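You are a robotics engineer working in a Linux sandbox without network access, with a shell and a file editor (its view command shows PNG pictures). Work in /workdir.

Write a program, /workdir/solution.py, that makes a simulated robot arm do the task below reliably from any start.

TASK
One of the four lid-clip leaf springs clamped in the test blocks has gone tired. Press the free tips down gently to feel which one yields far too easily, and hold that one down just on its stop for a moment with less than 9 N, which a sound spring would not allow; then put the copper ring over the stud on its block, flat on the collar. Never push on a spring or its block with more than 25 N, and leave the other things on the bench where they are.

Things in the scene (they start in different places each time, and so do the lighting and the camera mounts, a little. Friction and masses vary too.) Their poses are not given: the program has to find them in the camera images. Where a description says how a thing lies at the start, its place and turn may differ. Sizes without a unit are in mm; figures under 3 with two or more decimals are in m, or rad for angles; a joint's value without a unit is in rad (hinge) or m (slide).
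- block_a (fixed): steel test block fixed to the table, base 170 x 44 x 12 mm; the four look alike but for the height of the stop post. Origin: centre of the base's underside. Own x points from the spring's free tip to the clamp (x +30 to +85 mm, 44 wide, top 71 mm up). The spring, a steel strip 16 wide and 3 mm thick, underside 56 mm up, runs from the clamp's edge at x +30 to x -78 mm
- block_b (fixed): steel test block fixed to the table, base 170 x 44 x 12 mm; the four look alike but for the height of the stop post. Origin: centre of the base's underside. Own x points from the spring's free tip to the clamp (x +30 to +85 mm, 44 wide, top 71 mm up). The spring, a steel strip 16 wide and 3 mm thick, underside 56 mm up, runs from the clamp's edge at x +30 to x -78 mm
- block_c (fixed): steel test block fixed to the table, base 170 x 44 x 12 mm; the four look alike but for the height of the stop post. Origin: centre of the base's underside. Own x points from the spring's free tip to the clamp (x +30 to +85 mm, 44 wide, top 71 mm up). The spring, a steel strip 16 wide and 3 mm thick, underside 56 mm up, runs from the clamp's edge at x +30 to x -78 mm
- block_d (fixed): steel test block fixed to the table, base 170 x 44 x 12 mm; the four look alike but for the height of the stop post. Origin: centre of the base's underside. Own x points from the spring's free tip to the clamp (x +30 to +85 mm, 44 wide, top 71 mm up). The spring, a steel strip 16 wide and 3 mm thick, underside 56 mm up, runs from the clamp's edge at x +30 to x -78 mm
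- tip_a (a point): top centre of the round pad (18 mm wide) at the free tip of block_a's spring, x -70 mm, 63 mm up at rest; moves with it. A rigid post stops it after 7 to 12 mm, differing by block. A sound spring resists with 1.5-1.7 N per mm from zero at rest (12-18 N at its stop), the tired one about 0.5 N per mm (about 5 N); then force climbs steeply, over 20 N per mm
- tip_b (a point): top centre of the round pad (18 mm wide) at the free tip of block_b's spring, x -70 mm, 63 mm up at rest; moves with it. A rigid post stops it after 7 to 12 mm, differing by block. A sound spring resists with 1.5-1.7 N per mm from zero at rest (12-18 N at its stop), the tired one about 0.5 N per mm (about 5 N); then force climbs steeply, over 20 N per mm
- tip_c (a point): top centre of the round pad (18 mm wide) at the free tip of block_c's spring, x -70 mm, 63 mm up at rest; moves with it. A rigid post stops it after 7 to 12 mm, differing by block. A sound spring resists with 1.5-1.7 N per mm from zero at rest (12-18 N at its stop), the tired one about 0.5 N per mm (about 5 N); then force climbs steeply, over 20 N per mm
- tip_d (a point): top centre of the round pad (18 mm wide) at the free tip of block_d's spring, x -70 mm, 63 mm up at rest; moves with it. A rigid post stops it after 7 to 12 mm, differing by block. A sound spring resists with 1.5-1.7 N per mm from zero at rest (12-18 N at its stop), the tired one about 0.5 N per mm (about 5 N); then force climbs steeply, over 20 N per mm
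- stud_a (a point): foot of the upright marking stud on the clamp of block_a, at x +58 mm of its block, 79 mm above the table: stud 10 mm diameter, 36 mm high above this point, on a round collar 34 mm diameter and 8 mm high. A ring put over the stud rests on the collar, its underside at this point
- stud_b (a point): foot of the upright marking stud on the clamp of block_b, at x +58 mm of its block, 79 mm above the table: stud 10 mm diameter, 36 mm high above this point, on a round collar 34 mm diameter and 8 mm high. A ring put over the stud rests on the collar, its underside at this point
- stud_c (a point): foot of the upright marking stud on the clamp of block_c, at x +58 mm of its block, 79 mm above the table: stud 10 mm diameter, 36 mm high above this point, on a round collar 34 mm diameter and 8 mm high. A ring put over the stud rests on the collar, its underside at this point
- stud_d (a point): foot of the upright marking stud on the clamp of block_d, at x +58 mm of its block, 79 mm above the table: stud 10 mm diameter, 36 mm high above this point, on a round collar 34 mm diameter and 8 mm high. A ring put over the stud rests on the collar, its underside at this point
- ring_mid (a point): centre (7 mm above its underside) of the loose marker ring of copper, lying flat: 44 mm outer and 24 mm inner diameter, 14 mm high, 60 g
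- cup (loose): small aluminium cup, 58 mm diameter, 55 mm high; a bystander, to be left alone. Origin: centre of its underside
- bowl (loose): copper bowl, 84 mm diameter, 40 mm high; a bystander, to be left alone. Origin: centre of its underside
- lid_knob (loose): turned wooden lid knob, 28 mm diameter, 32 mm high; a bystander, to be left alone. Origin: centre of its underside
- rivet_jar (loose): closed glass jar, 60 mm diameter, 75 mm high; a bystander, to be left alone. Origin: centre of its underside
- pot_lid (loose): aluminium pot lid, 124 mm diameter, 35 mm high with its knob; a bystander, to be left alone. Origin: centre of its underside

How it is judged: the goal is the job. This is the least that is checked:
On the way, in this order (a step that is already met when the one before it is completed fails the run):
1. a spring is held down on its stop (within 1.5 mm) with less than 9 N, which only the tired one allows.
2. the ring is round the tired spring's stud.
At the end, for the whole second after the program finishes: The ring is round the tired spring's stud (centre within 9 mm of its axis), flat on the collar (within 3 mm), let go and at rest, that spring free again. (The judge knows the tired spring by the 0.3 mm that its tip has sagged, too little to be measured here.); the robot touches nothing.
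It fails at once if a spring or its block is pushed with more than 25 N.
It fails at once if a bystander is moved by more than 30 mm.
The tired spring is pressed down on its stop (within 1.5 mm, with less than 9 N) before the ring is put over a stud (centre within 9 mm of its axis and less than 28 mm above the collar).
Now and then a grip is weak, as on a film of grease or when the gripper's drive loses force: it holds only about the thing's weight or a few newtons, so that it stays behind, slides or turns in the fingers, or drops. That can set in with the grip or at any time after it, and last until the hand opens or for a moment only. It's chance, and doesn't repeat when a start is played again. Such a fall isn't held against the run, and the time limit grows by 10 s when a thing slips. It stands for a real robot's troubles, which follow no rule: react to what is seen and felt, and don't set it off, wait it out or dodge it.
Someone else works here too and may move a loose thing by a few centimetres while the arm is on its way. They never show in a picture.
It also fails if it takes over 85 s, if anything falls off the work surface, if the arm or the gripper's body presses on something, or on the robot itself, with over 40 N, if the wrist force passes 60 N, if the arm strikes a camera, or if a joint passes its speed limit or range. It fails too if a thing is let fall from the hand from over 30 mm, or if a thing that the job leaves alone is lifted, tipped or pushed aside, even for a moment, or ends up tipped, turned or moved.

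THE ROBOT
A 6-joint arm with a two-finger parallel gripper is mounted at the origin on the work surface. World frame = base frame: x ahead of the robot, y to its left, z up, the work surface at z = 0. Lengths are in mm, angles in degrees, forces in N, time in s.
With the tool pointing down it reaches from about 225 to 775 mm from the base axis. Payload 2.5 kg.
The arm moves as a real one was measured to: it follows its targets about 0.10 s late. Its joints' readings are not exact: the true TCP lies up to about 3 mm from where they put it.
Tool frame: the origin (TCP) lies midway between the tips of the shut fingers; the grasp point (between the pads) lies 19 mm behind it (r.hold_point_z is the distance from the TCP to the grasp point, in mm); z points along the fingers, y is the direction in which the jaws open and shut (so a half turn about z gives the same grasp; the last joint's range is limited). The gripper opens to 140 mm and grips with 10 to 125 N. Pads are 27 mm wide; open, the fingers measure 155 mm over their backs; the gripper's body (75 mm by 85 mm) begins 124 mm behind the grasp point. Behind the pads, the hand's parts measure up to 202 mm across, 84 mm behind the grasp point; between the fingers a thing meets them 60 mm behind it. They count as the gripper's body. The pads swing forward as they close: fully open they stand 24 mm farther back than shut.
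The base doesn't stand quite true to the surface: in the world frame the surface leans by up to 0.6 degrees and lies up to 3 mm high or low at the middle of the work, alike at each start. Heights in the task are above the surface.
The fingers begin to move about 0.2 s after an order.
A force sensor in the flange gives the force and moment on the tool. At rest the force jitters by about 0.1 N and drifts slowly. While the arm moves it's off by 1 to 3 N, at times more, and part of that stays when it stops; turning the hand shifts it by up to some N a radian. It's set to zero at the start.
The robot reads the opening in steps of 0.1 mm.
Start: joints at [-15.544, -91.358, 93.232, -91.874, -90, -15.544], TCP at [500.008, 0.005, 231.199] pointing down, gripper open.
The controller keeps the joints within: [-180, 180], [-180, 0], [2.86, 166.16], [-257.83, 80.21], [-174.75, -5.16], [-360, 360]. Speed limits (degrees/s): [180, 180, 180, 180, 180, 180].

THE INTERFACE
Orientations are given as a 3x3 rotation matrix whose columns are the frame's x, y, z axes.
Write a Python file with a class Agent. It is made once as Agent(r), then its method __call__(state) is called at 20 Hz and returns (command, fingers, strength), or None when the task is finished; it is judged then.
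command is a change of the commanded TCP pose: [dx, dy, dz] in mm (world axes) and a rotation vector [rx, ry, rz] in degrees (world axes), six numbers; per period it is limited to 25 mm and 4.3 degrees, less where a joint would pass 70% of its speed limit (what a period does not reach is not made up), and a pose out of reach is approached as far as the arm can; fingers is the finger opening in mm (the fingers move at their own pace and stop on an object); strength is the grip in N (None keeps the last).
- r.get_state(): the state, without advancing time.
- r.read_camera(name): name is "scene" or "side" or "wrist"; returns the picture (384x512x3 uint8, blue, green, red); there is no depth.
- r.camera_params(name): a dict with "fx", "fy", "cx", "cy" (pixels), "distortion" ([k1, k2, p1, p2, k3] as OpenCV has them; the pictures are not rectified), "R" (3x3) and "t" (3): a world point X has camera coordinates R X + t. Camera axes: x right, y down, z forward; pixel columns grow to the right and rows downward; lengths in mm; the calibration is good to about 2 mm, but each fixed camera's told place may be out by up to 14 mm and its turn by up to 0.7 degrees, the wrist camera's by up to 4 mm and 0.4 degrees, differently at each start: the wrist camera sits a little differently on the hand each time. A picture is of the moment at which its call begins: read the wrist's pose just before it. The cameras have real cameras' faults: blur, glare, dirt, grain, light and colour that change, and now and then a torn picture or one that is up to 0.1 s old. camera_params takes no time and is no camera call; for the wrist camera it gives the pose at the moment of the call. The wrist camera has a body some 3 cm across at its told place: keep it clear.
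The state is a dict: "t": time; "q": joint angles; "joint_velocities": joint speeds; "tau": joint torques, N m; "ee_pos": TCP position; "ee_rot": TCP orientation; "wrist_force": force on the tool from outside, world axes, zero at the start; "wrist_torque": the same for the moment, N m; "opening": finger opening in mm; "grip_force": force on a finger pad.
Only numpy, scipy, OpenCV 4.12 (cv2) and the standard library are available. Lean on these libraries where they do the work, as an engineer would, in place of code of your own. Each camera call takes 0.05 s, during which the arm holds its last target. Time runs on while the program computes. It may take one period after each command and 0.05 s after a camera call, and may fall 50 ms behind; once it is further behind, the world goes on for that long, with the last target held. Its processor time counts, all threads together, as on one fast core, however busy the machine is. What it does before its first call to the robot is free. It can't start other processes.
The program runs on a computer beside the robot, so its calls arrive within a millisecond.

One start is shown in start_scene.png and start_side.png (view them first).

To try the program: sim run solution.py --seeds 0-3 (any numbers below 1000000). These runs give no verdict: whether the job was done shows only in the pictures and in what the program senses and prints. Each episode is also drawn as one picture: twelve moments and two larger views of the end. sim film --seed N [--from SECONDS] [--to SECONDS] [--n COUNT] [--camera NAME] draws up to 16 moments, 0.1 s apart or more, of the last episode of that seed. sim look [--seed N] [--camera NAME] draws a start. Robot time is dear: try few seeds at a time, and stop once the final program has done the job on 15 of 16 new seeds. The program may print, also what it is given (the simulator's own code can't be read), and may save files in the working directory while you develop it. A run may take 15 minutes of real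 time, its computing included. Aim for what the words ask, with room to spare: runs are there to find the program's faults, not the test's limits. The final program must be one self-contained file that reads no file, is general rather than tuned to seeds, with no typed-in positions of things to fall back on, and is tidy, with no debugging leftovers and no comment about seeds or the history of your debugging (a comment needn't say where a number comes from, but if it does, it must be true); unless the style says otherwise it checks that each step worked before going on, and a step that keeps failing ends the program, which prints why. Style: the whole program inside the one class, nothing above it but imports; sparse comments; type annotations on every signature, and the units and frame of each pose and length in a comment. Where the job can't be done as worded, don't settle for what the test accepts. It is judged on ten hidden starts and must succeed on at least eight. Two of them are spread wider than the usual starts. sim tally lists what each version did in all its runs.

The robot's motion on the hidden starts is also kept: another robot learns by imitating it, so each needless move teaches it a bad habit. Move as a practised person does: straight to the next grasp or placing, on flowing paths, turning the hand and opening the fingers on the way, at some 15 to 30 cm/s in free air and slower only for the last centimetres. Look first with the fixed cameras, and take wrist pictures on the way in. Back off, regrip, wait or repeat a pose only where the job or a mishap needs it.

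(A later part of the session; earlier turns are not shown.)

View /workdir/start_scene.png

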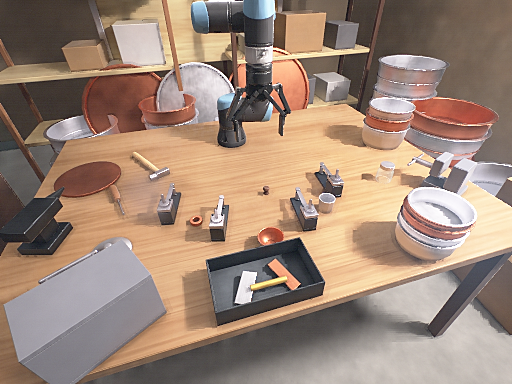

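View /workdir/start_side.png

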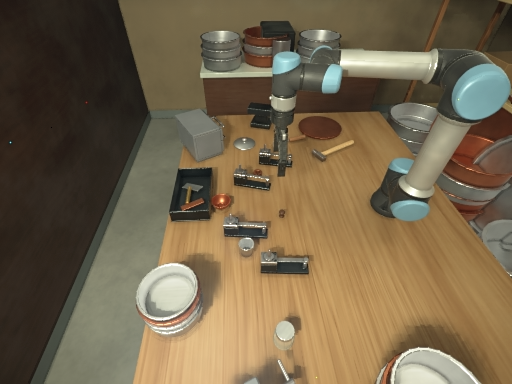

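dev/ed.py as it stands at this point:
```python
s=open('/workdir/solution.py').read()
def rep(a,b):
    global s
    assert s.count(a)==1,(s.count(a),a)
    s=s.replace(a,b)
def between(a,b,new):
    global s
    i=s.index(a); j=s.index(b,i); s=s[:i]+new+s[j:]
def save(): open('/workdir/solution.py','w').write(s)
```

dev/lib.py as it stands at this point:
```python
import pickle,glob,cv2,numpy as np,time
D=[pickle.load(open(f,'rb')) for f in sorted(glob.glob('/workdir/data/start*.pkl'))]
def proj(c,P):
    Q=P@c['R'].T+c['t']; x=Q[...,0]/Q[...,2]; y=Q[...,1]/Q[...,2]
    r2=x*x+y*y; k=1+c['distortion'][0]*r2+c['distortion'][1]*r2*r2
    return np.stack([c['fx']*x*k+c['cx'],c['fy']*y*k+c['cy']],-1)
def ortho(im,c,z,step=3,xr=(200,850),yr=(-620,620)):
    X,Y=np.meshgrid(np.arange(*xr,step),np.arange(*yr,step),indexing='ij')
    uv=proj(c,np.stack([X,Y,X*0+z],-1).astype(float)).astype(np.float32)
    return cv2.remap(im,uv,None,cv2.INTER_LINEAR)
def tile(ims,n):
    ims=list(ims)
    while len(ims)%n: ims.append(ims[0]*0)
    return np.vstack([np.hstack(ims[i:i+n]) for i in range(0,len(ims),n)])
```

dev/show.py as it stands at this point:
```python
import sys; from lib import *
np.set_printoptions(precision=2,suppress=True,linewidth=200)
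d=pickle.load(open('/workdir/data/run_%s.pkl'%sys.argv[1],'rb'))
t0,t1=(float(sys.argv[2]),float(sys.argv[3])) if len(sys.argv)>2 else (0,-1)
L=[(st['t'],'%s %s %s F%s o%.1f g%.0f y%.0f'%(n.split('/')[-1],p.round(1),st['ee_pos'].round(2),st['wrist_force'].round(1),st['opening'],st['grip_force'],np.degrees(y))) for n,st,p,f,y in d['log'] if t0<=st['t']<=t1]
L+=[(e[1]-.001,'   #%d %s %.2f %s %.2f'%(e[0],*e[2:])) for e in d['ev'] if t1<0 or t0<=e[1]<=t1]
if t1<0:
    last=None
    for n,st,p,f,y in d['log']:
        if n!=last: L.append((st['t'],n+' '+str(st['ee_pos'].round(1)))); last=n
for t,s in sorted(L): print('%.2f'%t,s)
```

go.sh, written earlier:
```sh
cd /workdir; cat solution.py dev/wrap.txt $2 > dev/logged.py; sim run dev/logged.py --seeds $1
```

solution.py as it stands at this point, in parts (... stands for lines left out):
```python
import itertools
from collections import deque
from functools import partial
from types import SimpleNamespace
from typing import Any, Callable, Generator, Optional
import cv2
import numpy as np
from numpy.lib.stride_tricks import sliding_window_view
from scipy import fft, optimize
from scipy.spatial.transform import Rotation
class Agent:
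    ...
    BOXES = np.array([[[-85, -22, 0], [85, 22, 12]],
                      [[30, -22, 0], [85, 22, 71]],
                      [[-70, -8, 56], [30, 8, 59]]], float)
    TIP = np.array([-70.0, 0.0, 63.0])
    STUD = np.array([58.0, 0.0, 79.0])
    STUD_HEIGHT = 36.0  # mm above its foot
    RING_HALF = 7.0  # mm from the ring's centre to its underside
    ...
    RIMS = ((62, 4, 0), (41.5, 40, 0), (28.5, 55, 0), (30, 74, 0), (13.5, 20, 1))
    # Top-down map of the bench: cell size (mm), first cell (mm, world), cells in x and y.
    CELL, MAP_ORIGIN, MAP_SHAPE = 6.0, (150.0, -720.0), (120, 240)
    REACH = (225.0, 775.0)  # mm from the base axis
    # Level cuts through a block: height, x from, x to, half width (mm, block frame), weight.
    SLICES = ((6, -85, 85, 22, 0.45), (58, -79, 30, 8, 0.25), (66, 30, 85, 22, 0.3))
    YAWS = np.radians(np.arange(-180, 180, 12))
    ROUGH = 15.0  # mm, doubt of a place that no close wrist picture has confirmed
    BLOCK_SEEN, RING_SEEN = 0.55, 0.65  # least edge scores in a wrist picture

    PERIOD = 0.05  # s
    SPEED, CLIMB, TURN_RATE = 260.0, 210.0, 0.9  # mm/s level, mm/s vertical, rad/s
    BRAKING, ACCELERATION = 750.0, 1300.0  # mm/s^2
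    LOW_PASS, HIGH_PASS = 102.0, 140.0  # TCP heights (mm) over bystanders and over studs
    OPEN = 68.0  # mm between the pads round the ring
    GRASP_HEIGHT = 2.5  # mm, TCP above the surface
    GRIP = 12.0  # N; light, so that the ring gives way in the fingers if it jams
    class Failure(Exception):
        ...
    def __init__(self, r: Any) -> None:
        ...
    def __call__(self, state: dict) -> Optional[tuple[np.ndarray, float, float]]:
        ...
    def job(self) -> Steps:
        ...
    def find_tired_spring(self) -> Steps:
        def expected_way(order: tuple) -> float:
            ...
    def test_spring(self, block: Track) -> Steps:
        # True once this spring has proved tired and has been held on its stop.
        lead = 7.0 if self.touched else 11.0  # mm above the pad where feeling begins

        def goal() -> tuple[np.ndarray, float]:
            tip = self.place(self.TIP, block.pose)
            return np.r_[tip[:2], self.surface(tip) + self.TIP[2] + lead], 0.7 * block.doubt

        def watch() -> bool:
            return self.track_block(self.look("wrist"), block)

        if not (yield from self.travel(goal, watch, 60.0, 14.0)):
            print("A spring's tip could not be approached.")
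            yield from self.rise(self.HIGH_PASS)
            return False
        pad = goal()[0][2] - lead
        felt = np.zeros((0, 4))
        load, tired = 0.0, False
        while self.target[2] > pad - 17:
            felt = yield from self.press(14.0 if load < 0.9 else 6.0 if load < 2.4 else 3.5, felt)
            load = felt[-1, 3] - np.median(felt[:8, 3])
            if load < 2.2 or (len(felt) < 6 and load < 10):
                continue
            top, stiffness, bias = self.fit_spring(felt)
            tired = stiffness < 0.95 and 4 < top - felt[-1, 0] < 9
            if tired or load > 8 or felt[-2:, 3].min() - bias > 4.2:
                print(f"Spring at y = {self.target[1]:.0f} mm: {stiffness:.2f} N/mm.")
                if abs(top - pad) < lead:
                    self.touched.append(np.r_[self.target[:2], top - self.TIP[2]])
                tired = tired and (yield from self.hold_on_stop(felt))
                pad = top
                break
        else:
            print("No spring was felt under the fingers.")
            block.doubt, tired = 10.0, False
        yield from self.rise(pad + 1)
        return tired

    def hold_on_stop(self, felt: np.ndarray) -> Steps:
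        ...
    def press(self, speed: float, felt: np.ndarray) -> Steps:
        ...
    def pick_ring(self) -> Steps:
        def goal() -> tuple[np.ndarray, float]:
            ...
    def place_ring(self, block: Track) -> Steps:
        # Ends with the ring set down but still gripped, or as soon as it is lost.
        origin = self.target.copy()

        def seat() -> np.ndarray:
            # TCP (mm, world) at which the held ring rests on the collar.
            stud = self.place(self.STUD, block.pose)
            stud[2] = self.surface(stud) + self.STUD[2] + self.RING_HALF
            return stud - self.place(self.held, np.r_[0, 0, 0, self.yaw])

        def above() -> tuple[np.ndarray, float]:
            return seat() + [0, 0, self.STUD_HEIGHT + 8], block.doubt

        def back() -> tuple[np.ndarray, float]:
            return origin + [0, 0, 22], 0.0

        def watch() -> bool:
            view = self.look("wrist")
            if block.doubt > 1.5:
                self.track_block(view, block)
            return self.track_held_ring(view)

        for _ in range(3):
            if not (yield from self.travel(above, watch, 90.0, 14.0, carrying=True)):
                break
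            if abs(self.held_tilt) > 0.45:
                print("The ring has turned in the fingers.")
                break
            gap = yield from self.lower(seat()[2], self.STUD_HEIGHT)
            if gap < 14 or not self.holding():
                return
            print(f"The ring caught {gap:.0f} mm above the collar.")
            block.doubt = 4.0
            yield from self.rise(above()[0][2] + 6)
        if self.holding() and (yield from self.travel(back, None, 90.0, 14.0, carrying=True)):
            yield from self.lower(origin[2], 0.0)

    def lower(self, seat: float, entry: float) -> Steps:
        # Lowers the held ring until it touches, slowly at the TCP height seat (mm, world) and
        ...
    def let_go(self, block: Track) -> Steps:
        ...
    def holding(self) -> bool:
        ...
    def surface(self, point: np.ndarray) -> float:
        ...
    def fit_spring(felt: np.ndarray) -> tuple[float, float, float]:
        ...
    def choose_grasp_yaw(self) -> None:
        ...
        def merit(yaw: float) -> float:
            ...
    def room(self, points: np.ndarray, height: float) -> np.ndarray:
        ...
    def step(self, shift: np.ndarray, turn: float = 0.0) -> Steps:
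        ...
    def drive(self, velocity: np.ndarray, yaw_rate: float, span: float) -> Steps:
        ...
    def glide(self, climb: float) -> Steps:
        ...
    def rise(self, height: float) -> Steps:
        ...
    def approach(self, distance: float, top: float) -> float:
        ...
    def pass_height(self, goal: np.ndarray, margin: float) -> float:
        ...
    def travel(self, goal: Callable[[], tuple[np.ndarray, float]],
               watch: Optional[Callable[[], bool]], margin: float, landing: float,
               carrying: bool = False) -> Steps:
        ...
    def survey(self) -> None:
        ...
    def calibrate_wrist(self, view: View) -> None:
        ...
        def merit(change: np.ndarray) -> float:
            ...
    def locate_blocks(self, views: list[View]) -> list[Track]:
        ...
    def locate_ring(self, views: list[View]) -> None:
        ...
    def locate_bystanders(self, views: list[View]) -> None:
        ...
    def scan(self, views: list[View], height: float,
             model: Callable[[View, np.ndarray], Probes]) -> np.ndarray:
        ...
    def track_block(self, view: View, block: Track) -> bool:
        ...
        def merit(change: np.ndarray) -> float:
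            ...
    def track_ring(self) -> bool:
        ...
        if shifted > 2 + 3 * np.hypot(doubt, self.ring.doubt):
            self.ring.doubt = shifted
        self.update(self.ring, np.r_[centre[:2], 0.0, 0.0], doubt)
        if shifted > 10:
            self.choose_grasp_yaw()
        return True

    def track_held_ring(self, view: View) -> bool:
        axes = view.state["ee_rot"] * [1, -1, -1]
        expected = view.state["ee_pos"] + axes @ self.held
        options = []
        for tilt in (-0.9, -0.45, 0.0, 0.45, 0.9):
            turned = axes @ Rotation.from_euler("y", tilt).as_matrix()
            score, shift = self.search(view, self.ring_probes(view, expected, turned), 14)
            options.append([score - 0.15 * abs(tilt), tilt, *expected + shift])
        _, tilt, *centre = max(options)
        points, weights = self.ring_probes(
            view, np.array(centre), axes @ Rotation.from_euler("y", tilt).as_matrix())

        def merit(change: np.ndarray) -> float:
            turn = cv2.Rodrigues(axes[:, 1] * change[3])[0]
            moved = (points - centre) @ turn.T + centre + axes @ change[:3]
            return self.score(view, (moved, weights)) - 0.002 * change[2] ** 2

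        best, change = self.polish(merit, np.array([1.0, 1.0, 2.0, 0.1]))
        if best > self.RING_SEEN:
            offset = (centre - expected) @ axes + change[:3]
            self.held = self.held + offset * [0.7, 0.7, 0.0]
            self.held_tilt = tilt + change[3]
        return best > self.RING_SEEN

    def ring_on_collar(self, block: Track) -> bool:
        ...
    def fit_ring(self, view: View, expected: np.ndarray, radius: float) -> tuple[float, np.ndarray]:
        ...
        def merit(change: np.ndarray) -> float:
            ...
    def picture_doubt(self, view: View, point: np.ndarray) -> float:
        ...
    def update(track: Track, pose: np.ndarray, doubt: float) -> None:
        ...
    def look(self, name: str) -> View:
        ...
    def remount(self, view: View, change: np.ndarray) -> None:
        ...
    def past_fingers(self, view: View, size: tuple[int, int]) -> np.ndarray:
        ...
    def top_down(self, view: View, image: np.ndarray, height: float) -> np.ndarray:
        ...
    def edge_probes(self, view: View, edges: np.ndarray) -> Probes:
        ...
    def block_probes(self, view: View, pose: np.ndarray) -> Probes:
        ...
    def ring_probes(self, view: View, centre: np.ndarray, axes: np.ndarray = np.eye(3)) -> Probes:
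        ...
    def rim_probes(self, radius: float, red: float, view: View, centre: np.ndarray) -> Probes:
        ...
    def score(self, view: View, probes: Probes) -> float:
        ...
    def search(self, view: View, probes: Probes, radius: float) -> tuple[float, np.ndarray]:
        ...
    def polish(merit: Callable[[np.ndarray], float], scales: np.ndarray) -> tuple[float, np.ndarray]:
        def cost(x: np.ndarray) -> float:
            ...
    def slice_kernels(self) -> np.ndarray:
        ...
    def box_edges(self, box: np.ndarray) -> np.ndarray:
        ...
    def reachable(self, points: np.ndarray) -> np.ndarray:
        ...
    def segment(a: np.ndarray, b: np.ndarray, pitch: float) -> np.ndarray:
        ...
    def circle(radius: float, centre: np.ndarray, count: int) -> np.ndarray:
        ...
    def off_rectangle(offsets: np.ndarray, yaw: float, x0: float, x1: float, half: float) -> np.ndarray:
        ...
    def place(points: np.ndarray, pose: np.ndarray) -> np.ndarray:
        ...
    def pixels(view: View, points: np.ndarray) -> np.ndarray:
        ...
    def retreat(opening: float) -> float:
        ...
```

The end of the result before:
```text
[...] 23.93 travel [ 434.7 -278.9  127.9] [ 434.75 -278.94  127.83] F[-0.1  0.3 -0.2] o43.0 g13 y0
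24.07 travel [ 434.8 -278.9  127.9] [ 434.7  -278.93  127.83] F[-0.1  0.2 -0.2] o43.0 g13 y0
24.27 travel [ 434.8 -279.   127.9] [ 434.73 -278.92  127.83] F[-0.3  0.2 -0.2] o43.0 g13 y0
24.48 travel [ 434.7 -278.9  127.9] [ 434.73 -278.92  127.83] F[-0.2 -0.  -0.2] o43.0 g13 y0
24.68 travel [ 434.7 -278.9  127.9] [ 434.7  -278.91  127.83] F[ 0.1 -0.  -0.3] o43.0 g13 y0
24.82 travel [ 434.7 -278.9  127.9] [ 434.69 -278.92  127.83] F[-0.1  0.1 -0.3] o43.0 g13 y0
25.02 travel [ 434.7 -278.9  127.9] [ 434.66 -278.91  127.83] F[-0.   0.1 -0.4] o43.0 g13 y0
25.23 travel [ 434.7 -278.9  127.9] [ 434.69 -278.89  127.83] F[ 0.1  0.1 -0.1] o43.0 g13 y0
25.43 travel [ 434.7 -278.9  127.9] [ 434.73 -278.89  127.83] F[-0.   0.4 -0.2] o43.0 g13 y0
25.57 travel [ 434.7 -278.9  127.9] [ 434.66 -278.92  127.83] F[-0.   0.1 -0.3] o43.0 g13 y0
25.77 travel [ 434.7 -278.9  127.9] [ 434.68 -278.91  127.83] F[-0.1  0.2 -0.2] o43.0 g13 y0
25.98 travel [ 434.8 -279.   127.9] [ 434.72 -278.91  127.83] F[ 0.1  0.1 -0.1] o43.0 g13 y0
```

```bash
cd /workdir/dev; sed -i 's/pics=s.spy.pics,/pics=s.spy.pics[:90],/' wrap.txt; python3 - <<'E'
from ed import *
between("        def above() ->","        if self.holding() and (yield",'''        def above() -> tuple[np.ndarray, float]:
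            return seat() + [0, 0, self.STUD_HEIGHT + 8], 0.0

        def vantage() -> tuple[np.ndarray, float]:
            return self.place(np.array([-70.0, 0.0, 70.0]), np.r_[seat(), self.yaw]), 0.0

        def back() -> tuple[np.ndarray, float]:
            return origin + [0, 0, 22], 0.0

        for _ in range(3):
            if not (yield from self.travel(above, self.track_held_ring, 90.0, 14.0, carrying=True)):
                break
            if abs(self.held_tilt) > 0.45:
                print("The ring has turned in the fingers.")
                break
            gap = yield from self.lower(seat()[2], self.STUD_HEIGHT)
            if gap < 14 or not self.holding():
                return
            print(f"The ring caught {gap:.0f} mm above the collar; measuring the block again.")
            yield from self.rise(above()[0][2])
            yield from self.travel(vantage, None, 90.0, 14.0, carrying=True)
            block.doubt = self.ROUGH
            self.track_block(self.look("wrist"), block)
''')
rep("""    def track_held_ring(self, view: View) -> bool:
""","""    def track_held_ring(self) -> bool:
        view = self.look("wrist")
""")
rep("""        pad = goal()[0][2] - lead
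""","""        if block.doubt > 1.2:
            watch()
        pad = goal()[0][2] - lead
""")
save()
E
sed -i 's/def track_held_ring(s,v)/def track_held_ring(s)/; s/super().track_held_ring(v)/super().track_held_ring()/' wrap.txt; cd ..; bash dev/go.sh 6,13,14,0 | grep -v drawn
```

```text
seed 6: ran (26.84 s, 0.94 s of it while the program computed)
  peaks (forces smoothed over 0.04 s; joint_speed as a share of its limit): {'wrist_N': 8.59, 'joint_speed': 0.27}
  printed:
    Spring at y = -32 mm: 1.74 N/mm.
    Spring at y = 145 mm: 1.65 N/mm.
    Spring at y = 374 mm: 1.70 N/mm.
    Spring at y = -307 mm: 0.62 N/mm.
    Held on its stop, 8.2 mm down, with 6.3 N.
    Done: the ring lies on the tired spring's collar.
    tag 155433 touched [[503.1, -31.6, 0.3], [547.2, 145.1, -0.2], [334.2, 373.8, -2.2], [310.8, -307.0, 0.2]]
seed 13: ran (17.98 s, 0.53 s of it while the program computed)
  peaks (forces smoothed over 0.04 s; joint_speed as a share of its limit): {'wrist_N': 6.47, 'joint_speed': 0.2}; upsets: ['ring was moved 32 mm at 4.1 s']
  printed:
    Spring at y = 137 mm: 1.81 N/mm.
    Spring at y = -169 mm: 0.65 N/mm.
    Held on its stop, 9.2 mm down, with 6.2 N.
    Done: the ring lies on the tired spring's collar.
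    tag 139120 touched [[499.1, 136.5, -0.6], [579.3, -168.9, 0.7]]
seed 14: ran (25.68 s, 0.38 s of it while the program computed)
  peaks (forces smoothed over 0.04 s; joint_speed as a share of its limit): {'wrist_N': 6.41, 'joint_speed': 0.4}
  printed:
    Spring at y = -91 mm: 1.99 N/mm.
    Spring at y = -200 mm: 1.70 N/mm.
    Spring at y = 87 mm: 1.64 N/mm.
    Spring at y = 254 mm: 0.58 N/mm.
    Held on its stop, 9.3 mm down, with 5.9 N.
    Done: the ring lies on the tired spring's collar.
    tag 150856 touched [[470.7, -90.8, 0.3], [522.1, -199.8, 1.1], [448.8, 87.1, -0.4], [483.5, 254.2, -1.7]]
seed 0: ran (15.26 s, 0.51 s of it while the program computed)
  peaks (forces smoothed over 0.04 s; joint_speed as a share of its limit): {'wrist_N': 6.69, 'joint_speed': 0.23}
  printed:
    Spring at y = 26 mm: 0.55 N/mm.
    Held on its stop, 9.5 mm down, with 6.2 N.
    Done: the ring lies on the tired spring's collar.
    tag 138877 touched [[511.4, 26.4, 0.2]]
4 run
```

```bash
cd /workdir/dev; cat > summ.py <<'E'
import sys,os; from lib import *
fs=sorted(glob.glob('../data/run_*.pkl'),key=os.path.getmtime)[-int(sys.argv[1]):]
for f in fs:
    d=pickle.load(open(f,'rb')); L=d['log']; ev=d['ev']
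    def pk(k,no='~'): return max([np.linalg.norm(l[1]['wrist_force']) for l in L if k in l[0] and no not in l[0]],default=0)
    def mn(k): return [round(float(e[3]),1) for e in ev if e[2]==k and e[1]>.2]
    fit=[e for e in ev if e[2]=='fit'][-1]; held=[e for e in ev if e[2]=='held'] or [[0]*4+[np.zeros(3),0]]
    seat=[l for l in L if l[0]=='let_go'][0][2][2]
    print(f[12:18],'press %.1f hold %.1f pick %.1f lower %.1f let %.1f trav %.1f'%(pk('press','hold'),pk('hold'),pk('pick_ring','travel'),pk('lower'),pk('let_go'),pk('travel')),'blk',min(mn('block')),'ring',mn('ring'),'held',mn('held'),held[-1][4].round(1),'%.2f'%held[-1][5],'end %.1f'%fit[3],fit[4][:2].round(1),'doubt %.1f'%ev[-1][4][0] if 0 else '')
E
python3 summ.py 12; python3 show.py 155433 | cut -c1-100
```

```text
165504 press 0.0 hold 7.8 pick 1.4 lower 5.0 let 6.6 trav 3.7 blk 1.1 ring [1.4, 1.5, 1.6, 1.4, 1.4] held [1.5, 1.4, 1.5] [0.8 0.2 4.4] 0.02 end 1.6 [-0.6  0.4] 
110308 press 2.7 hold 7.0 pick 1.0 lower 5.6 let 6.8 trav 4.2 blk 1.1 ring [1.4, 1.3, 1.4, 1.5, 1.3] held [1.4, 1.4, 1.2] [-0.6 -0.1  4. ] 0.02 end 1.5 [-0.1  0.5] 
111439 press 5.1 hold 7.1 pick 2.2 lower 3.5 let 4.4 trav 4.4 blk 0.4 ring [1.4, 1.5, 1.6, 1.5, 1.4] held [1.4, 1.5, 1.5] [-1.2  0.1  4.1] 0.04 end 1.7 [0.4 1. ] 
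170439 press 5.1 hold 7.0 pick 2.2 lower 4.7 let 6.0 trav 3.9 blk 0.6 ring [1.5, 1.6, 1.7, 1.6, 1.4] held [1.4, 1.5, 1.4] [0.2 0.4 4.3] -0.00 end 1.5 [-0.1 -0.1] 
155350 press 4.9 hold 6.9 pick 3.0 lower 5.5 let 6.0 trav 5.6 blk 0.7 ring [0.3, 1.4, 1.5, 1.3, 1.2] held [1.4, 1.4, 1.3] [-2.1  0.2  4.5] -0.00 end 1.6 [ 0.5 -0.1] 
132120 press 5.2 hold 6.7 pick 0.8 lower 4.8 let 6.6 trav 3.8 blk 0.8 ring [1.4, 1.3, 1.4, 1.3, 1.2] held [1.1, 1.2, 1.2, 1.2] [-0.2 -0.1  4.4] 0.01 end 1.4 [ 0.2 -0.1] 
145246 press 5.0 hold 7.6 pick 2.1 lower 4.4 let 6.1 trav 5.3 blk 0.4 ring [1.5, 1.6, 1.7, 1.6, 1.3, 1.4] held [1.6, 1.5, 1.5] [-1.4  0.2  4.6] 0.04 end 1.6 [0.4 0.6] 
148766 press 5.0 hold 6.8 pick 1.7 lower 2.4 let 2.8 trav 3.8 blk 0.7 ring [1.4, 1.4, 1.5, 1.5, 1.2, 1.1] held [1.5, 1.5, 1.4, 1.3] [-0.5  0.2  4.6] 0.01 end 1.5 [-0.6  0.1] 
138877 press 2.2 hold 6.8 pick 0.9 lower 5.5 let 7.0 trav 4.3 blk 1.2 ring [1.1, 1.0, 1.1, 1.2, 1.1] held [1.5, 1.5, 1.4] [ 1.1 -0.2  4.4] 0.03 end 1.1 [-1.3  1.2] 
139120 press 5.1 hold 6.9 pick 1.2 lower 2.8 let 4.0 trav 4.6 blk 0.7 ring [1.5, 1.6, 1.6, 1.7, 1.5, 1.4] held [1.5, 1.4, 1.3] [-0.1  0.1  4.6] 0.01 end 1.6 [ 0.1 -0.6] 
155433 press 5.3 hold 7.8 pick 1.4 lower 7.8 let 10.2 trav 3.7 blk 0.4 ring [1.5, 1.6, 1.7, 1.6, 1.3] held [1.5, 1.4, 1.4] [0.1 0.4 4.5] 0.03 end 1.6 [0.3 0.5] 
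150856 press 5.1 hold 6.6 pick 0.7 lower 5.9 let 7.1 trav 4.3 blk 0.6 ring [1.3, 1.4, 1.5, 1.5, 1.4, 1.3] held [1.4, 1.3, 1.2] [-0.3  0.2  4. ] -0.00 end 1.5 [-0.1 -0.3] 
0.00 test_spring/travel [500.    0.  231.2]
0.10    #2 block 0.04 [404.22 388.17   0.     0.21] 15.00
0.10    #2 block 0.61 [ 381.67 -291.24   -0.74    0.22] 8.74
0.10    #2 block 0.85 [615.09 139.92  -1.35  -0.09] 2.84
0.10    #2 block 1.48 [572.87 -35.59  -1.31  -0.06] 1.40
1.14    #3 block 1.46 [572.86 -35.6   -1.36  -0.06] 1.35
1.39    #4 block 1.19 [572.85 -35.6   -1.38  -0.06] 1.30
1.64    #5 block 1.29 [572.88 -35.67  -1.56  -0.06] 1.18
1.89    #6 block 1.09 [573.14 -35.83  -2.28  -0.06] 1.00
2.09 test_spring/press [503.  -31.5  78.4]
3.29 test_spring/rise [503.2 -31.7  60.6]
3.39 test_spring/travel [503.1 -31.6  62. ]
3.89    #7 block 0.59 [615.09 139.89  -1.34  -0.09] 2.83
4.14    #8 block 0.57 [615.11 139.87  -1.32  -0.09] 2.82
4.39    #9 block 0.87 [615.61 139.59  -1.1   -0.09] 2.49
4.64    #10 block 1.02 [617.37 138.9   -2.47  -0.09] 1.42
4.79    #11 block 1.00 [617.89 138.74  -2.99  -0.09] 1.03
4.79 test_spring/press [546.2 145.3  72.4]
5.74 test_spring/rise [547.2 145.1  60.2]
5.84 test_spring/travel [547.1 145.1  61.5]
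6.84    #12 block 0.39 [404.   387.7    0.     0.21] 15.00
7.09    #13 block 0.51 [404.   387.7    0.     0.21] 15.00
7.34    #14 block 0.85 [403.11 386.8   -3.96   0.19] 4.95
7.59    #15 block 0.85 [403.13 386.69  -4.69   0.18] 2.13
7.79    #16 block 0.82 [403.23 386.6   -4.66   0.19] 1.39
7.79 test_spring/press [334.4 373.7  72.1]
8.89 test_spring/rise [334.3 373.9  58. ]
8.99 test_spring/travel [334.2 373.8  59.4]
11.44    #17 block 0.65 [ 381.44 -291.06   -0.77    0.22] 8.31
11.69    #18 block 0.71 [ 381.02 -290.75   -0.51    0.22] 7.39
11.94    #19 block 0.90 [ 379.44 -291.44   -0.28    0.23] 3.85
12.19    #20 block 0.83 [ 379.02 -291.32   -1.25    0.23] 2.03
12.34    #21 block 0.80 [ 378.81 -291.4    -1.07    0.23] 1.44
12.34 test_spring/press [ 311.2 -306.9   74.2]
13.44 test_spring/hold_on_stop/press [ 310.8 -307.1   59.1]
16.69 test_spring/rise [ 310.9 -307.    54.8]
16.84 pick_ring/travel [ 310.7 -306.8   59.8]
18.44    #22 fit 1.46 [-0.97  0.09 -0.  ] 75.00
18.44    #22 ring 1.46 [ 701.27 -147.72    0.      0.  ] 9.18
18.69    #23 fit 1.59 [ 0.24 -0.54  0.  ] 75.00
18.69    #23 ring 1.59 [ 701.4  -148.02    0.      0.  ] 6.20
18.94    #24 fit 1.68 [-0.79 -0.75  0.  ] 75.00
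18.94    #24 ring 1.68 [ 700.88 -148.51    0.      0.  ] 3.65
19.19    #25 fit 1.58 [-0.39 -0.6  -0.  ] 75.00
19.19    #25 ring 1.58 [ 700.61 -148.93    0.      0.  ] 1.98
19.44    #26 fit 1.27 [ 0.27 -0.94 -0.  ] 75.00
19.44    #26 ring 1.27 [ 700.76 -149.49    0.      0.  ] 1.27
19.74 pick_ring [ 700.6 -149.4    5.3]
20.14 place_ring/travel [ 700.9 -149.5    4.2]
21.59    #27 held 1.50 [-0.03  0.25  4.52] 0.01
21.84    #28 held 1.45 [0.53 0.3  4.52] 0.00
22.09    #29 held 1.43 [0.15 0.36 4.52] 0.03
22.34 place_ring/lower [ 436.  -278.2  128.3]
24.54 let_go [ 435.6 -278.8   83.1]
25.49    #30 collar 1.64 [ 378.81 -291.4    -1.07    0.23] 1.00
25.49    #30 fit 1.64 [ 0.33  0.55 -0.  ] 12.00
25.49  [ 435.5 -278.6  140.1]
```

```bash
cd /workdir/dev; cat > fault.txt <<'E'

_Logged = Agent
class Agent(_Logged):
    t0=None; done=False
    def fit_ring(s,v,e,rad):
        sc,c=super().fit_ring(v,e,rad)
        if FAULT=='late' and not s.done:
            if s.state['ee_pos'][2]<62: s.done=True; print('fault: ring jumps at',s.state['t'])
            else: c=c+[10,32,0]
        return sc,c
    def place_ring(s,b):
        if FAULT=='stud' and not s.done: s.done=True; b.pose=b.pose+[9,6,0,0]
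        s.origin=s.target.copy(); s.tb=b
        return super().place_ring(b)
    def __call__(s,st):
        out=super().__call__(st)
        if out is None: return None
        ph=s.log[-1][0]
        if s.t0 is None and ph.startswith('place_ring'):
            dist=np.linalg.norm((s.target-s.origin)[:2]); left=np.linalg.norm((s.target-s.place(s.STUD,s.tb.pose))[:2])
            if FAULT=='behind' or (FAULT=='mid' and left<dist*1.5+30) or (FAULT=='near' and left<75) or (FAULT=='lower' and ph.endswith('lower') and s.target[2]<112):
                s.t0=st['t']; print('fault',FAULT,'at',s.t0)
        if s.t0 is not None and st['t']<s.t0+.12: return out[0],52.,out[2]
        return out
E
cat > gof.sh <<'E'
cd /workdir; (cat solution.py dev/wrap.txt; echo "FAULT='$1'"; cat dev/fault.txt) > dev/fault_$1.py; sim run dev/fault_$1.py --seeds $2
E
sed -i 's/0.55, 0.65  # least/0.55, 0.7  # least/' ../solution.py
for a in "behind 16" "mid 17" "late 18" "stud 19" "near 20"; do bash gof.sh $a | grep -v "Spring at"; done
```

```text
seed 16: ran (25.21 s, 0.51 s of it while the program computed)
  peaks (forces smoothed over 0.04 s; joint_speed as a share of its limit): {'wrist_N': 6.72, 'joint_speed': 0.4}; upsets: ['ring was moved 20 mm at 9.5 s']
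  printed:
    Held on its stop, 8.5 mm down, with 6.1 N.
    fault behind at 17.2083
    The ring is not on the collar; looking for it.
    Done: the ring lies on the tired spring's collar.
    tag 158506 touched [[427.3, -43.7, 0.2], [440.3, -170.9, 0.9], [435.0, -348.2, 1.4], [504.2, 200.9, -1.5]]
seed 16 drawn, picture: /workdir/pics/film_31_16.png
1 run
seed 17: ran (26.77 s, 0.53 s of it while the program computed)
  peaks (forces smoothed over 0.04 s; joint_speed as a share of its limit): {'wrist_N': 6.46, 'joint_speed': 0.38}
  printed:
    Held on its stop, 9.9 mm down, with 6.5 N.
    fault mid at 16.85
    The ring is not on the collar; looking for it.
    Done: the ring lies on the tired spring's collar.
    tag 149890 touched [[485.1, -67.0, 0.6], [417.2, 88.2, -0.3], [493.8, 250.8, -1.3]]
seed 17 drawn, picture: /workdir/pics/film_32_17.png
1 run
seed 18: ran (15.67 s, 0.52 s of it while the program computed)
  peaks (forces smoothed over 0.04 s; joint_speed as a share of its limit): {'wrist_N': 6.76, 'joint_speed': 0.25}; upsets: ['ring was moved 35 mm at 1.5 s']
  printed:
    Held on its stop, 10.0 mm down, with 6.0 N.
    fault: ring jumps at 7.8167
    Done: the ring lies on the tired spring's collar.
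    tag 134578 touched [[460.2, -89.3, 0.9]]
seed 18 drawn, picture: /workdir/pics/film_33_18.png
1 run
seed 19: ran (24.63 s, 0.53 s of it while the program computed)
  peaks (forces smoothed over 0.04 s; joint_speed as a share of its limit): {'wrist_N': 6.41, 'joint_speed': 0.21}
  printed:
    Held on its stop, 9.4 mm down, with 5.9 N.
    The ring caught 36 mm above the collar; measuring the block again.
    Done: the ring lies on the tired spring's collar.
    tag 137049 touched [[574.9, 48.1, -0.0], [517.4, -170.9, 1.2], [409.0, -243.0, 1.4]]
seed 19 drawn, picture: /workdir/pics/film_34_19.png
1 run
seed 20: ran (22.52 s, 0.57 s of it while the program computed)
  peaks (forces smoothed over 0.04 s; joint_speed as a share of its limit): {'wrist_N': 6.93, 'joint_speed': 0.36}; upsets: ['ring was moved 26 mm at 9.6 s']
  printed:
    Held on its stop, 9.3 mm down, with 6.2 N.
    fault near at 13.1667
    The ring is not on the collar; looking for it.
    Done: the ring lies on the tired spring's collar.
    tag 177622 touched [[443.8, 27.4, -0.2], [453.0, -78.8, 0.1]]
seed 20 drawn, picture: /workdir/pics/film_35_20.png
1 run
```

```bash
cd /workdir/dev; python3 show.py 158506 17.1 19.6 | cut -c1-105 | awk 'NR%2==0 || /#/'; python3 show.py 134578 7.5 9.8| cut -c1-105| awk 'NR%2==0 || /#/'; python3 show.py 149890 | tail -32;  python3 show.py 137049 | tail -22
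```

View /workdir/pics/film_35_20.png

```text
17.16 pick_ring [612.8 293.2   0.9] [612.87 293.24   1.08] F[-3.2  0.9  1.3] o43.3 g12 y-45
17.26 travel [612.8 293.   10.7] [612.79 293.21   1.2 ] F[-3.4  0.7 -1. ] o43.3 g12 y-45
17.36 travel [613.  292.5  30.9] [612.31 292.97   6.62] F[-2.9  1.2 -2.2] o43.3 g12 y-45
17.46 let_go [613.1 291.8  48.7] [612.61 292.64  23.08] F[-3.1  2.3 -0.5] o51.2 g0 y-45
17.56 let_go [613.2 291.6  53.4] [613.36 292.12  42.27] F[-2.9  1.1  1.3] o52.0 g0 y-45
17.66 let_go [613.2 291.6  53.4] [613.66 291.8   52.09] F[-2.7  1.2  0.9] o29.7 g0 y-45
17.76 let_go [613.2 291.6  53.4] [613.36 291.64  53.51] F[-3.1  1.3  0. ] o52.0 g0 y-45
17.86 let_go [613.2 291.6  53.4] [613.25 291.6   53.5 ] F[-3.1  1.3 -0.1] o67.9 g0 y-45
17.96 travel [613.2 291.4  60.8] [613.2  291.58  53.45] F[-3.   1.  -0.1] o68.0 g0 y-46
18.16    #32 fit 1.54 [-0.12  1.93 -0.  ] 75.00
18.16    #32 ring 1.54 [612.97 292.99   0.     0.  ] 3.45
18.26 travel [613.  292.3  57.6] [613.26 291.53  59.38] F[-2.3  0.5  0.4] o68.0 g0 y-50
18.36 travel [613.  292.9  41.1] [613.44 292.17  59.17] F[-3.2  1.2  2. ] o68.0 g0 y-53
18.41    #33 fit 1.57 [-0.34  0.11  0.  ] 75.00
18.41    #33 ring 1.57 [612.85 293.03   0.     0.  ] 2.73
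18.51 travel [612.9 293.   25.3] [612.84 292.77  42.75] F[-4.5  1.   0.9] o68.0 g0 y-54
18.61 travel [612.9 293.   15.4] [612.95 292.98  30.24] F[-2.2  0.7  0.6] o68.0 g0 y-55
18.66    #34 fit 1.38 [-0.06 -0.11 -0.  ] 75.00
18.66    #34 ring 1.38 [612.81 292.96   0.     0.  ] 1.60
18.76 travel [612.8 293.    5.4] [612.62 292.94  16.21] F[-4.7  0.8  0.5] o68.0 g0 y-55
18.86 travel [612.8 293.    2. ] [612.79 292.96   8.36] F[-4.3  1.4 -0.4] o68.0 g0 y-55
18.96 pick_ring [612.8 293.    1.1] [612.69 292.92   3.23] F[-3.9  1.4 -0.3] o68.0 g0 y-55
19.06 pick_ring [612.8 293.    1.1] [612.69 292.92   1.26] F[-3.9  1.8 -0.2] o68.0 g0 y-55
19.16 pick_ring [612.8 293.    1.1] [612.78 292.95   1.07] F[-3.9  1.6  0.3] o68.0 g0 y-55
19.26 pick_ring [612.8 293.    1.1] [612.81 292.96   1.09] F[-3.9  1.5  0.1] o45.7 g0 y-55
19.36 travel [612.8 292.9   4.3] [612.92 292.99   1.24] F[-3.6  1.7  1.3] o43.1 g13 y-55
19.46 travel [612.9 292.6  20.6] [612.53 292.82   2.72] F[-4.  2. -2.] o43.1 g12 y-55
19.56 travel [613.1 291.8  41.6] [612.37 292.55  13.89] F[-2.5  1.6 -2.6] o43.1 g12 y-55
7.57    #10 fit 1.56 [-10.31 -31.99   0.  ] 75.00
7.57    #10 ring 1.56 [ 606.65 -179.7     0.      0.  ] 4.29
7.57 travel [ 602.9 -178.9   72.1] [ 588.23 -175.95   95.71] F[ 0.1 -0.9  1.5] o68.0 g0 y5
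7.72 travel [ 605.3 -179.4   54.6] [ 600.77 -178.58   79.23] F[ 1.1 -0.   0.8] o68.0 g0 y5
7.82    #11 fit 1.03 [ -9.62 -32.52   0.  ] 75.00
7.82    #11 ring 1.03 [ 597.09 -212.04    0.      0.  ] 2.51
7.82 travel [ 606.5 -180.7   39. ] [ 604.4  -179.27   61.06] F[ 0.1 -0.8  0.7] o68.0 g0 y5
7.97 travel [ 606.3 -183.2   43.1] [ 605.99 -180.06   41.89] F[-0.  -0.9 -1.2] o68.0 g0 y5
8.07 travel [ 604.2 -190.2   63.5] [ 605.91 -182.01   41.27] F[ 0.4  0.2 -2. ] o68.0 g0 y5
8.12    #12 fit 0.90 [-0.08  0.43  0.  ] 75.00
8.12    #12 ring 0.90 [ 597.07 -211.95    0.      0.  ] 2.24
8.22 travel [ 599.8 -203.7   75. ] [ 604.69 -189.69   61.05] F[ 0.7  0.9 -0.5] o68.0 g0 y5
8.32 travel [ 596.9 -212.4   66.8] [ 601.45 -199.62   71.76] F[-0.6 -1.1  1.2] o68.0 g0 y5
8.37    #13 fit 1.49 [-0.52  0.23  0.  ] 75.00
8.37    #13 ring 1.49 [ 596.95 -211.9     0.      0.  ] 1.97
8.47 travel [ 596.8 -212.6   43.2] [ 597.5  -211.45   67.68] F[-0.4 -0.8  2.5] o68.0 g0 y5
8.57 travel [ 596.9 -212.    23.5] [ 597.12 -212.96   51.04] F[ 0.2 -0.3 -0.1] o68.0 g0 y5
8.62    #14 fit 1.44 [-0.29  0.29 -0.  ] 75.00
8.62    #14 ring 1.44 [ 596.81 -211.76    0.      0.  ] 1.42
8.72 travel [ 596.8 -211.8   11. ] [ 596.5 -211.9   25.5] F[-0.9 -0.7  0.3] o68.0 g0 y5
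8.82 travel [ 596.8 -211.8    5. ] [ 596.76 -211.83   14.77] F[ 0.6 -0.2 -1.1] o68.0 g0 y5
8.87    #15 fit 1.27 [-0. -0. -0.] 75.00
8.87    #15 ring 1.27 [ 596.81 -211.77    0.      0.  ] 0.92
8.97 pick_ring [ 596.8 -211.8    3.6] [ 596.64 -211.68    5.66] F[ 0.1 -0.7 -0.1] o68.0 g0 y5
9.07 pick_ring [ 596.8 -211.8    3.6] [ 596.71 -211.71    3.83] F[-0.  -0.3 -0. ] o68.0 g0 y5
9.17 pick_ring [ 596.8 -211.8    3.6] [ 596.77 -211.75    3.58] F[ 0.3 -0.4  0.3] o68.0 g0 y5
9.27 pick_ring [ 596.8 -211.8    3.6] [ 596.81 -211.77    3.58] F[ 0.1 -0.6  0.2] o45.7 g0 y5
9.37 travel [ 596.8 -211.7    6.8] [ 596.9  -211.82    3.72] F[ 0.1 -0.5  1.4] o42.1 g13 y5
9.47 travel [ 596.8 -211.4   23.1] [ 596.54 -211.59    5.25] F[-0.2 -0.6 -1.9] o42.1 g13 y5
9.57 travel [ 596.7 -210.6   44.1] [ 596.36 -211.27   16.48] F[-0.2 -0.9 -1.3] o42.1 g13 y5
9.67 travel [ 596.6 -209.1   65.1] [ 596.66 -210.85   36.03] F[ 0.7 -0.3 -0.8] o42.1 g13 y5
9.77 travel [ 596.4 -206.2   86.1] [ 596.72 -209.7    57.04] F[-0.3 -0.5  0.3] o42.1 g13 y5
14.30    #19 ring 1.56 [ 656.87 -214.86    0.      0.  ] 3.96
14.55    #20 fit 1.26 [ 3.22 -1.62 -0.  ] 75.00
14.55    #20 ring 1.26 [ 659.13 -216.      0.      0.  ] 2.16
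14.80    #21 fit 1.29 [-2.01  1.65  0.  ] 75.00
14.80    #21 ring 1.29 [ 657.98 -215.06    0.      0.  ] 1.42
15.05    #22 fit 1.33 [-0.7   0.55 -0.  ] 75.00
15.05    #22 ring 1.33 [ 657.58 -214.74    0.      0.  ] 0.92
15.10    #22 collar 1.33 [564.1  256.35  -4.02   0.07] 0.00
15.15 pick_ring [ 657.9 -215.     5.3]
15.55 place_ring/travel [ 657.8 -214.9    3.9]
17.10 let_go [641.8  -1.7 138.7]
17.60 pick_ring/travel [638.5  40.5 138.7]
17.87    #26 fit 1.53 [ 0.48 -4.28  0.  ] 75.00
17.87    #26 ring 1.53 [646.36  10.54   0.     0.  ] 7.11
18.12    #27 fit 1.40 [-0.17 -0.86  0.  ] 75.00
18.12    #27 ring 1.40 [646.31  10.29   0.     0.  ] 6.00
18.37    #28 fit 1.29 [ 2.25 -0.7  -0.  ] 75.00
18.37    #28 ring 1.29 [647.63   9.88   0.     0.  ] 3.86
18.62    #29 fit 1.19 [-1.18 -0.12  0.  ] 75.00
18.62    #29 ring 1.19 [646.77   9.79   0.     0.  ] 1.99
18.87    #30 fit 1.17 [-0.42 -0.55 -0.  ] 75.00
18.87    #30 ring 1.17 [646.5    9.46   0.     0.  ] 1.24
19.07 pick_ring [646.5   9.6   4.5]
19.48 place_ring/travel [646.7   9.5   2.9]
20.72    #31 held 1.29 [ 0.1  -0.07  4.36] -0.01
20.97    #32 held 1.31 [-0.07 -0.12  4.36] -0.00
21.22    #33 held 1.31 [ 0.07 -0.13  4.36] 0.03
21.48 place_ring/lower [622.  259.2 127.8]
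24.43 let_go [622.  260.2  74.9]
25.42    #34 collar 1.37 [564.1  256.35  -4.02   0.07] 1.00
25.42    #34 fit 1.37 [-0.15 -0.24 -0.  ] 12.00
25.43  [621.9 260.2 138.4]
13.83    #20 ring 1.56 [634.47 291.21   0.     0.  ] 3.36
14.08    #21 fit 1.51 [-1.46 -2.25  0.  ] 75.00
14.08    #21 ring 1.51 [633.43 289.6    0.     0.  ] 1.79
14.33    #22 fit 1.35 [-0.41 -1.13 -0.  ] 75.00
14.33    #22 ring 1.35 [633.18 288.9    0.     0.  ] 1.11
14.48 pick_ring [633.3 289.4   4.6]
14.88 place_ring/travel [633.3 289.1   2.3]
17.28    #23 held 1.32 [-0.32 -0.17  4.07] -0.00
17.53    #24 held 1.38 [-0.92 -0.14  4.07] 0.00
17.78    #25 held 1.36 [-0.85 -0.17  4.07] 0.01
17.98 place_ring/lower [ 546.9 -239.1  130.8]
18.58 place_ring/rise [ 546.9 -240.2  119. ]
18.68 place_ring/travel [ 546.6 -240.1  120.9]
19.33    #26 block 0.94 [ 478.48 -244.76   -1.11   -0.03] 2.34
19.43    #27 held 1.32 [-0.86 -0.14  4.07] 0.01
19.68    #28 held 1.31 [-1.27 -0.04  4.07] 0.03
19.93    #29 held 1.31 [-1.61  0.07  4.07] 0.06
20.08 place_ring/lower [ 536.6 -246.1  131. ]
22.33 let_go [ 537.9 -246.4   83.7]
23.28    #30 collar 1.55 [ 478.48 -244.76   -1.11   -0.03] 1.00
23.28    #30 fit 1.55 [0.7 0.2 0. ] 12.00
23.28  [ 537.7 -246.3  140.7]
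```

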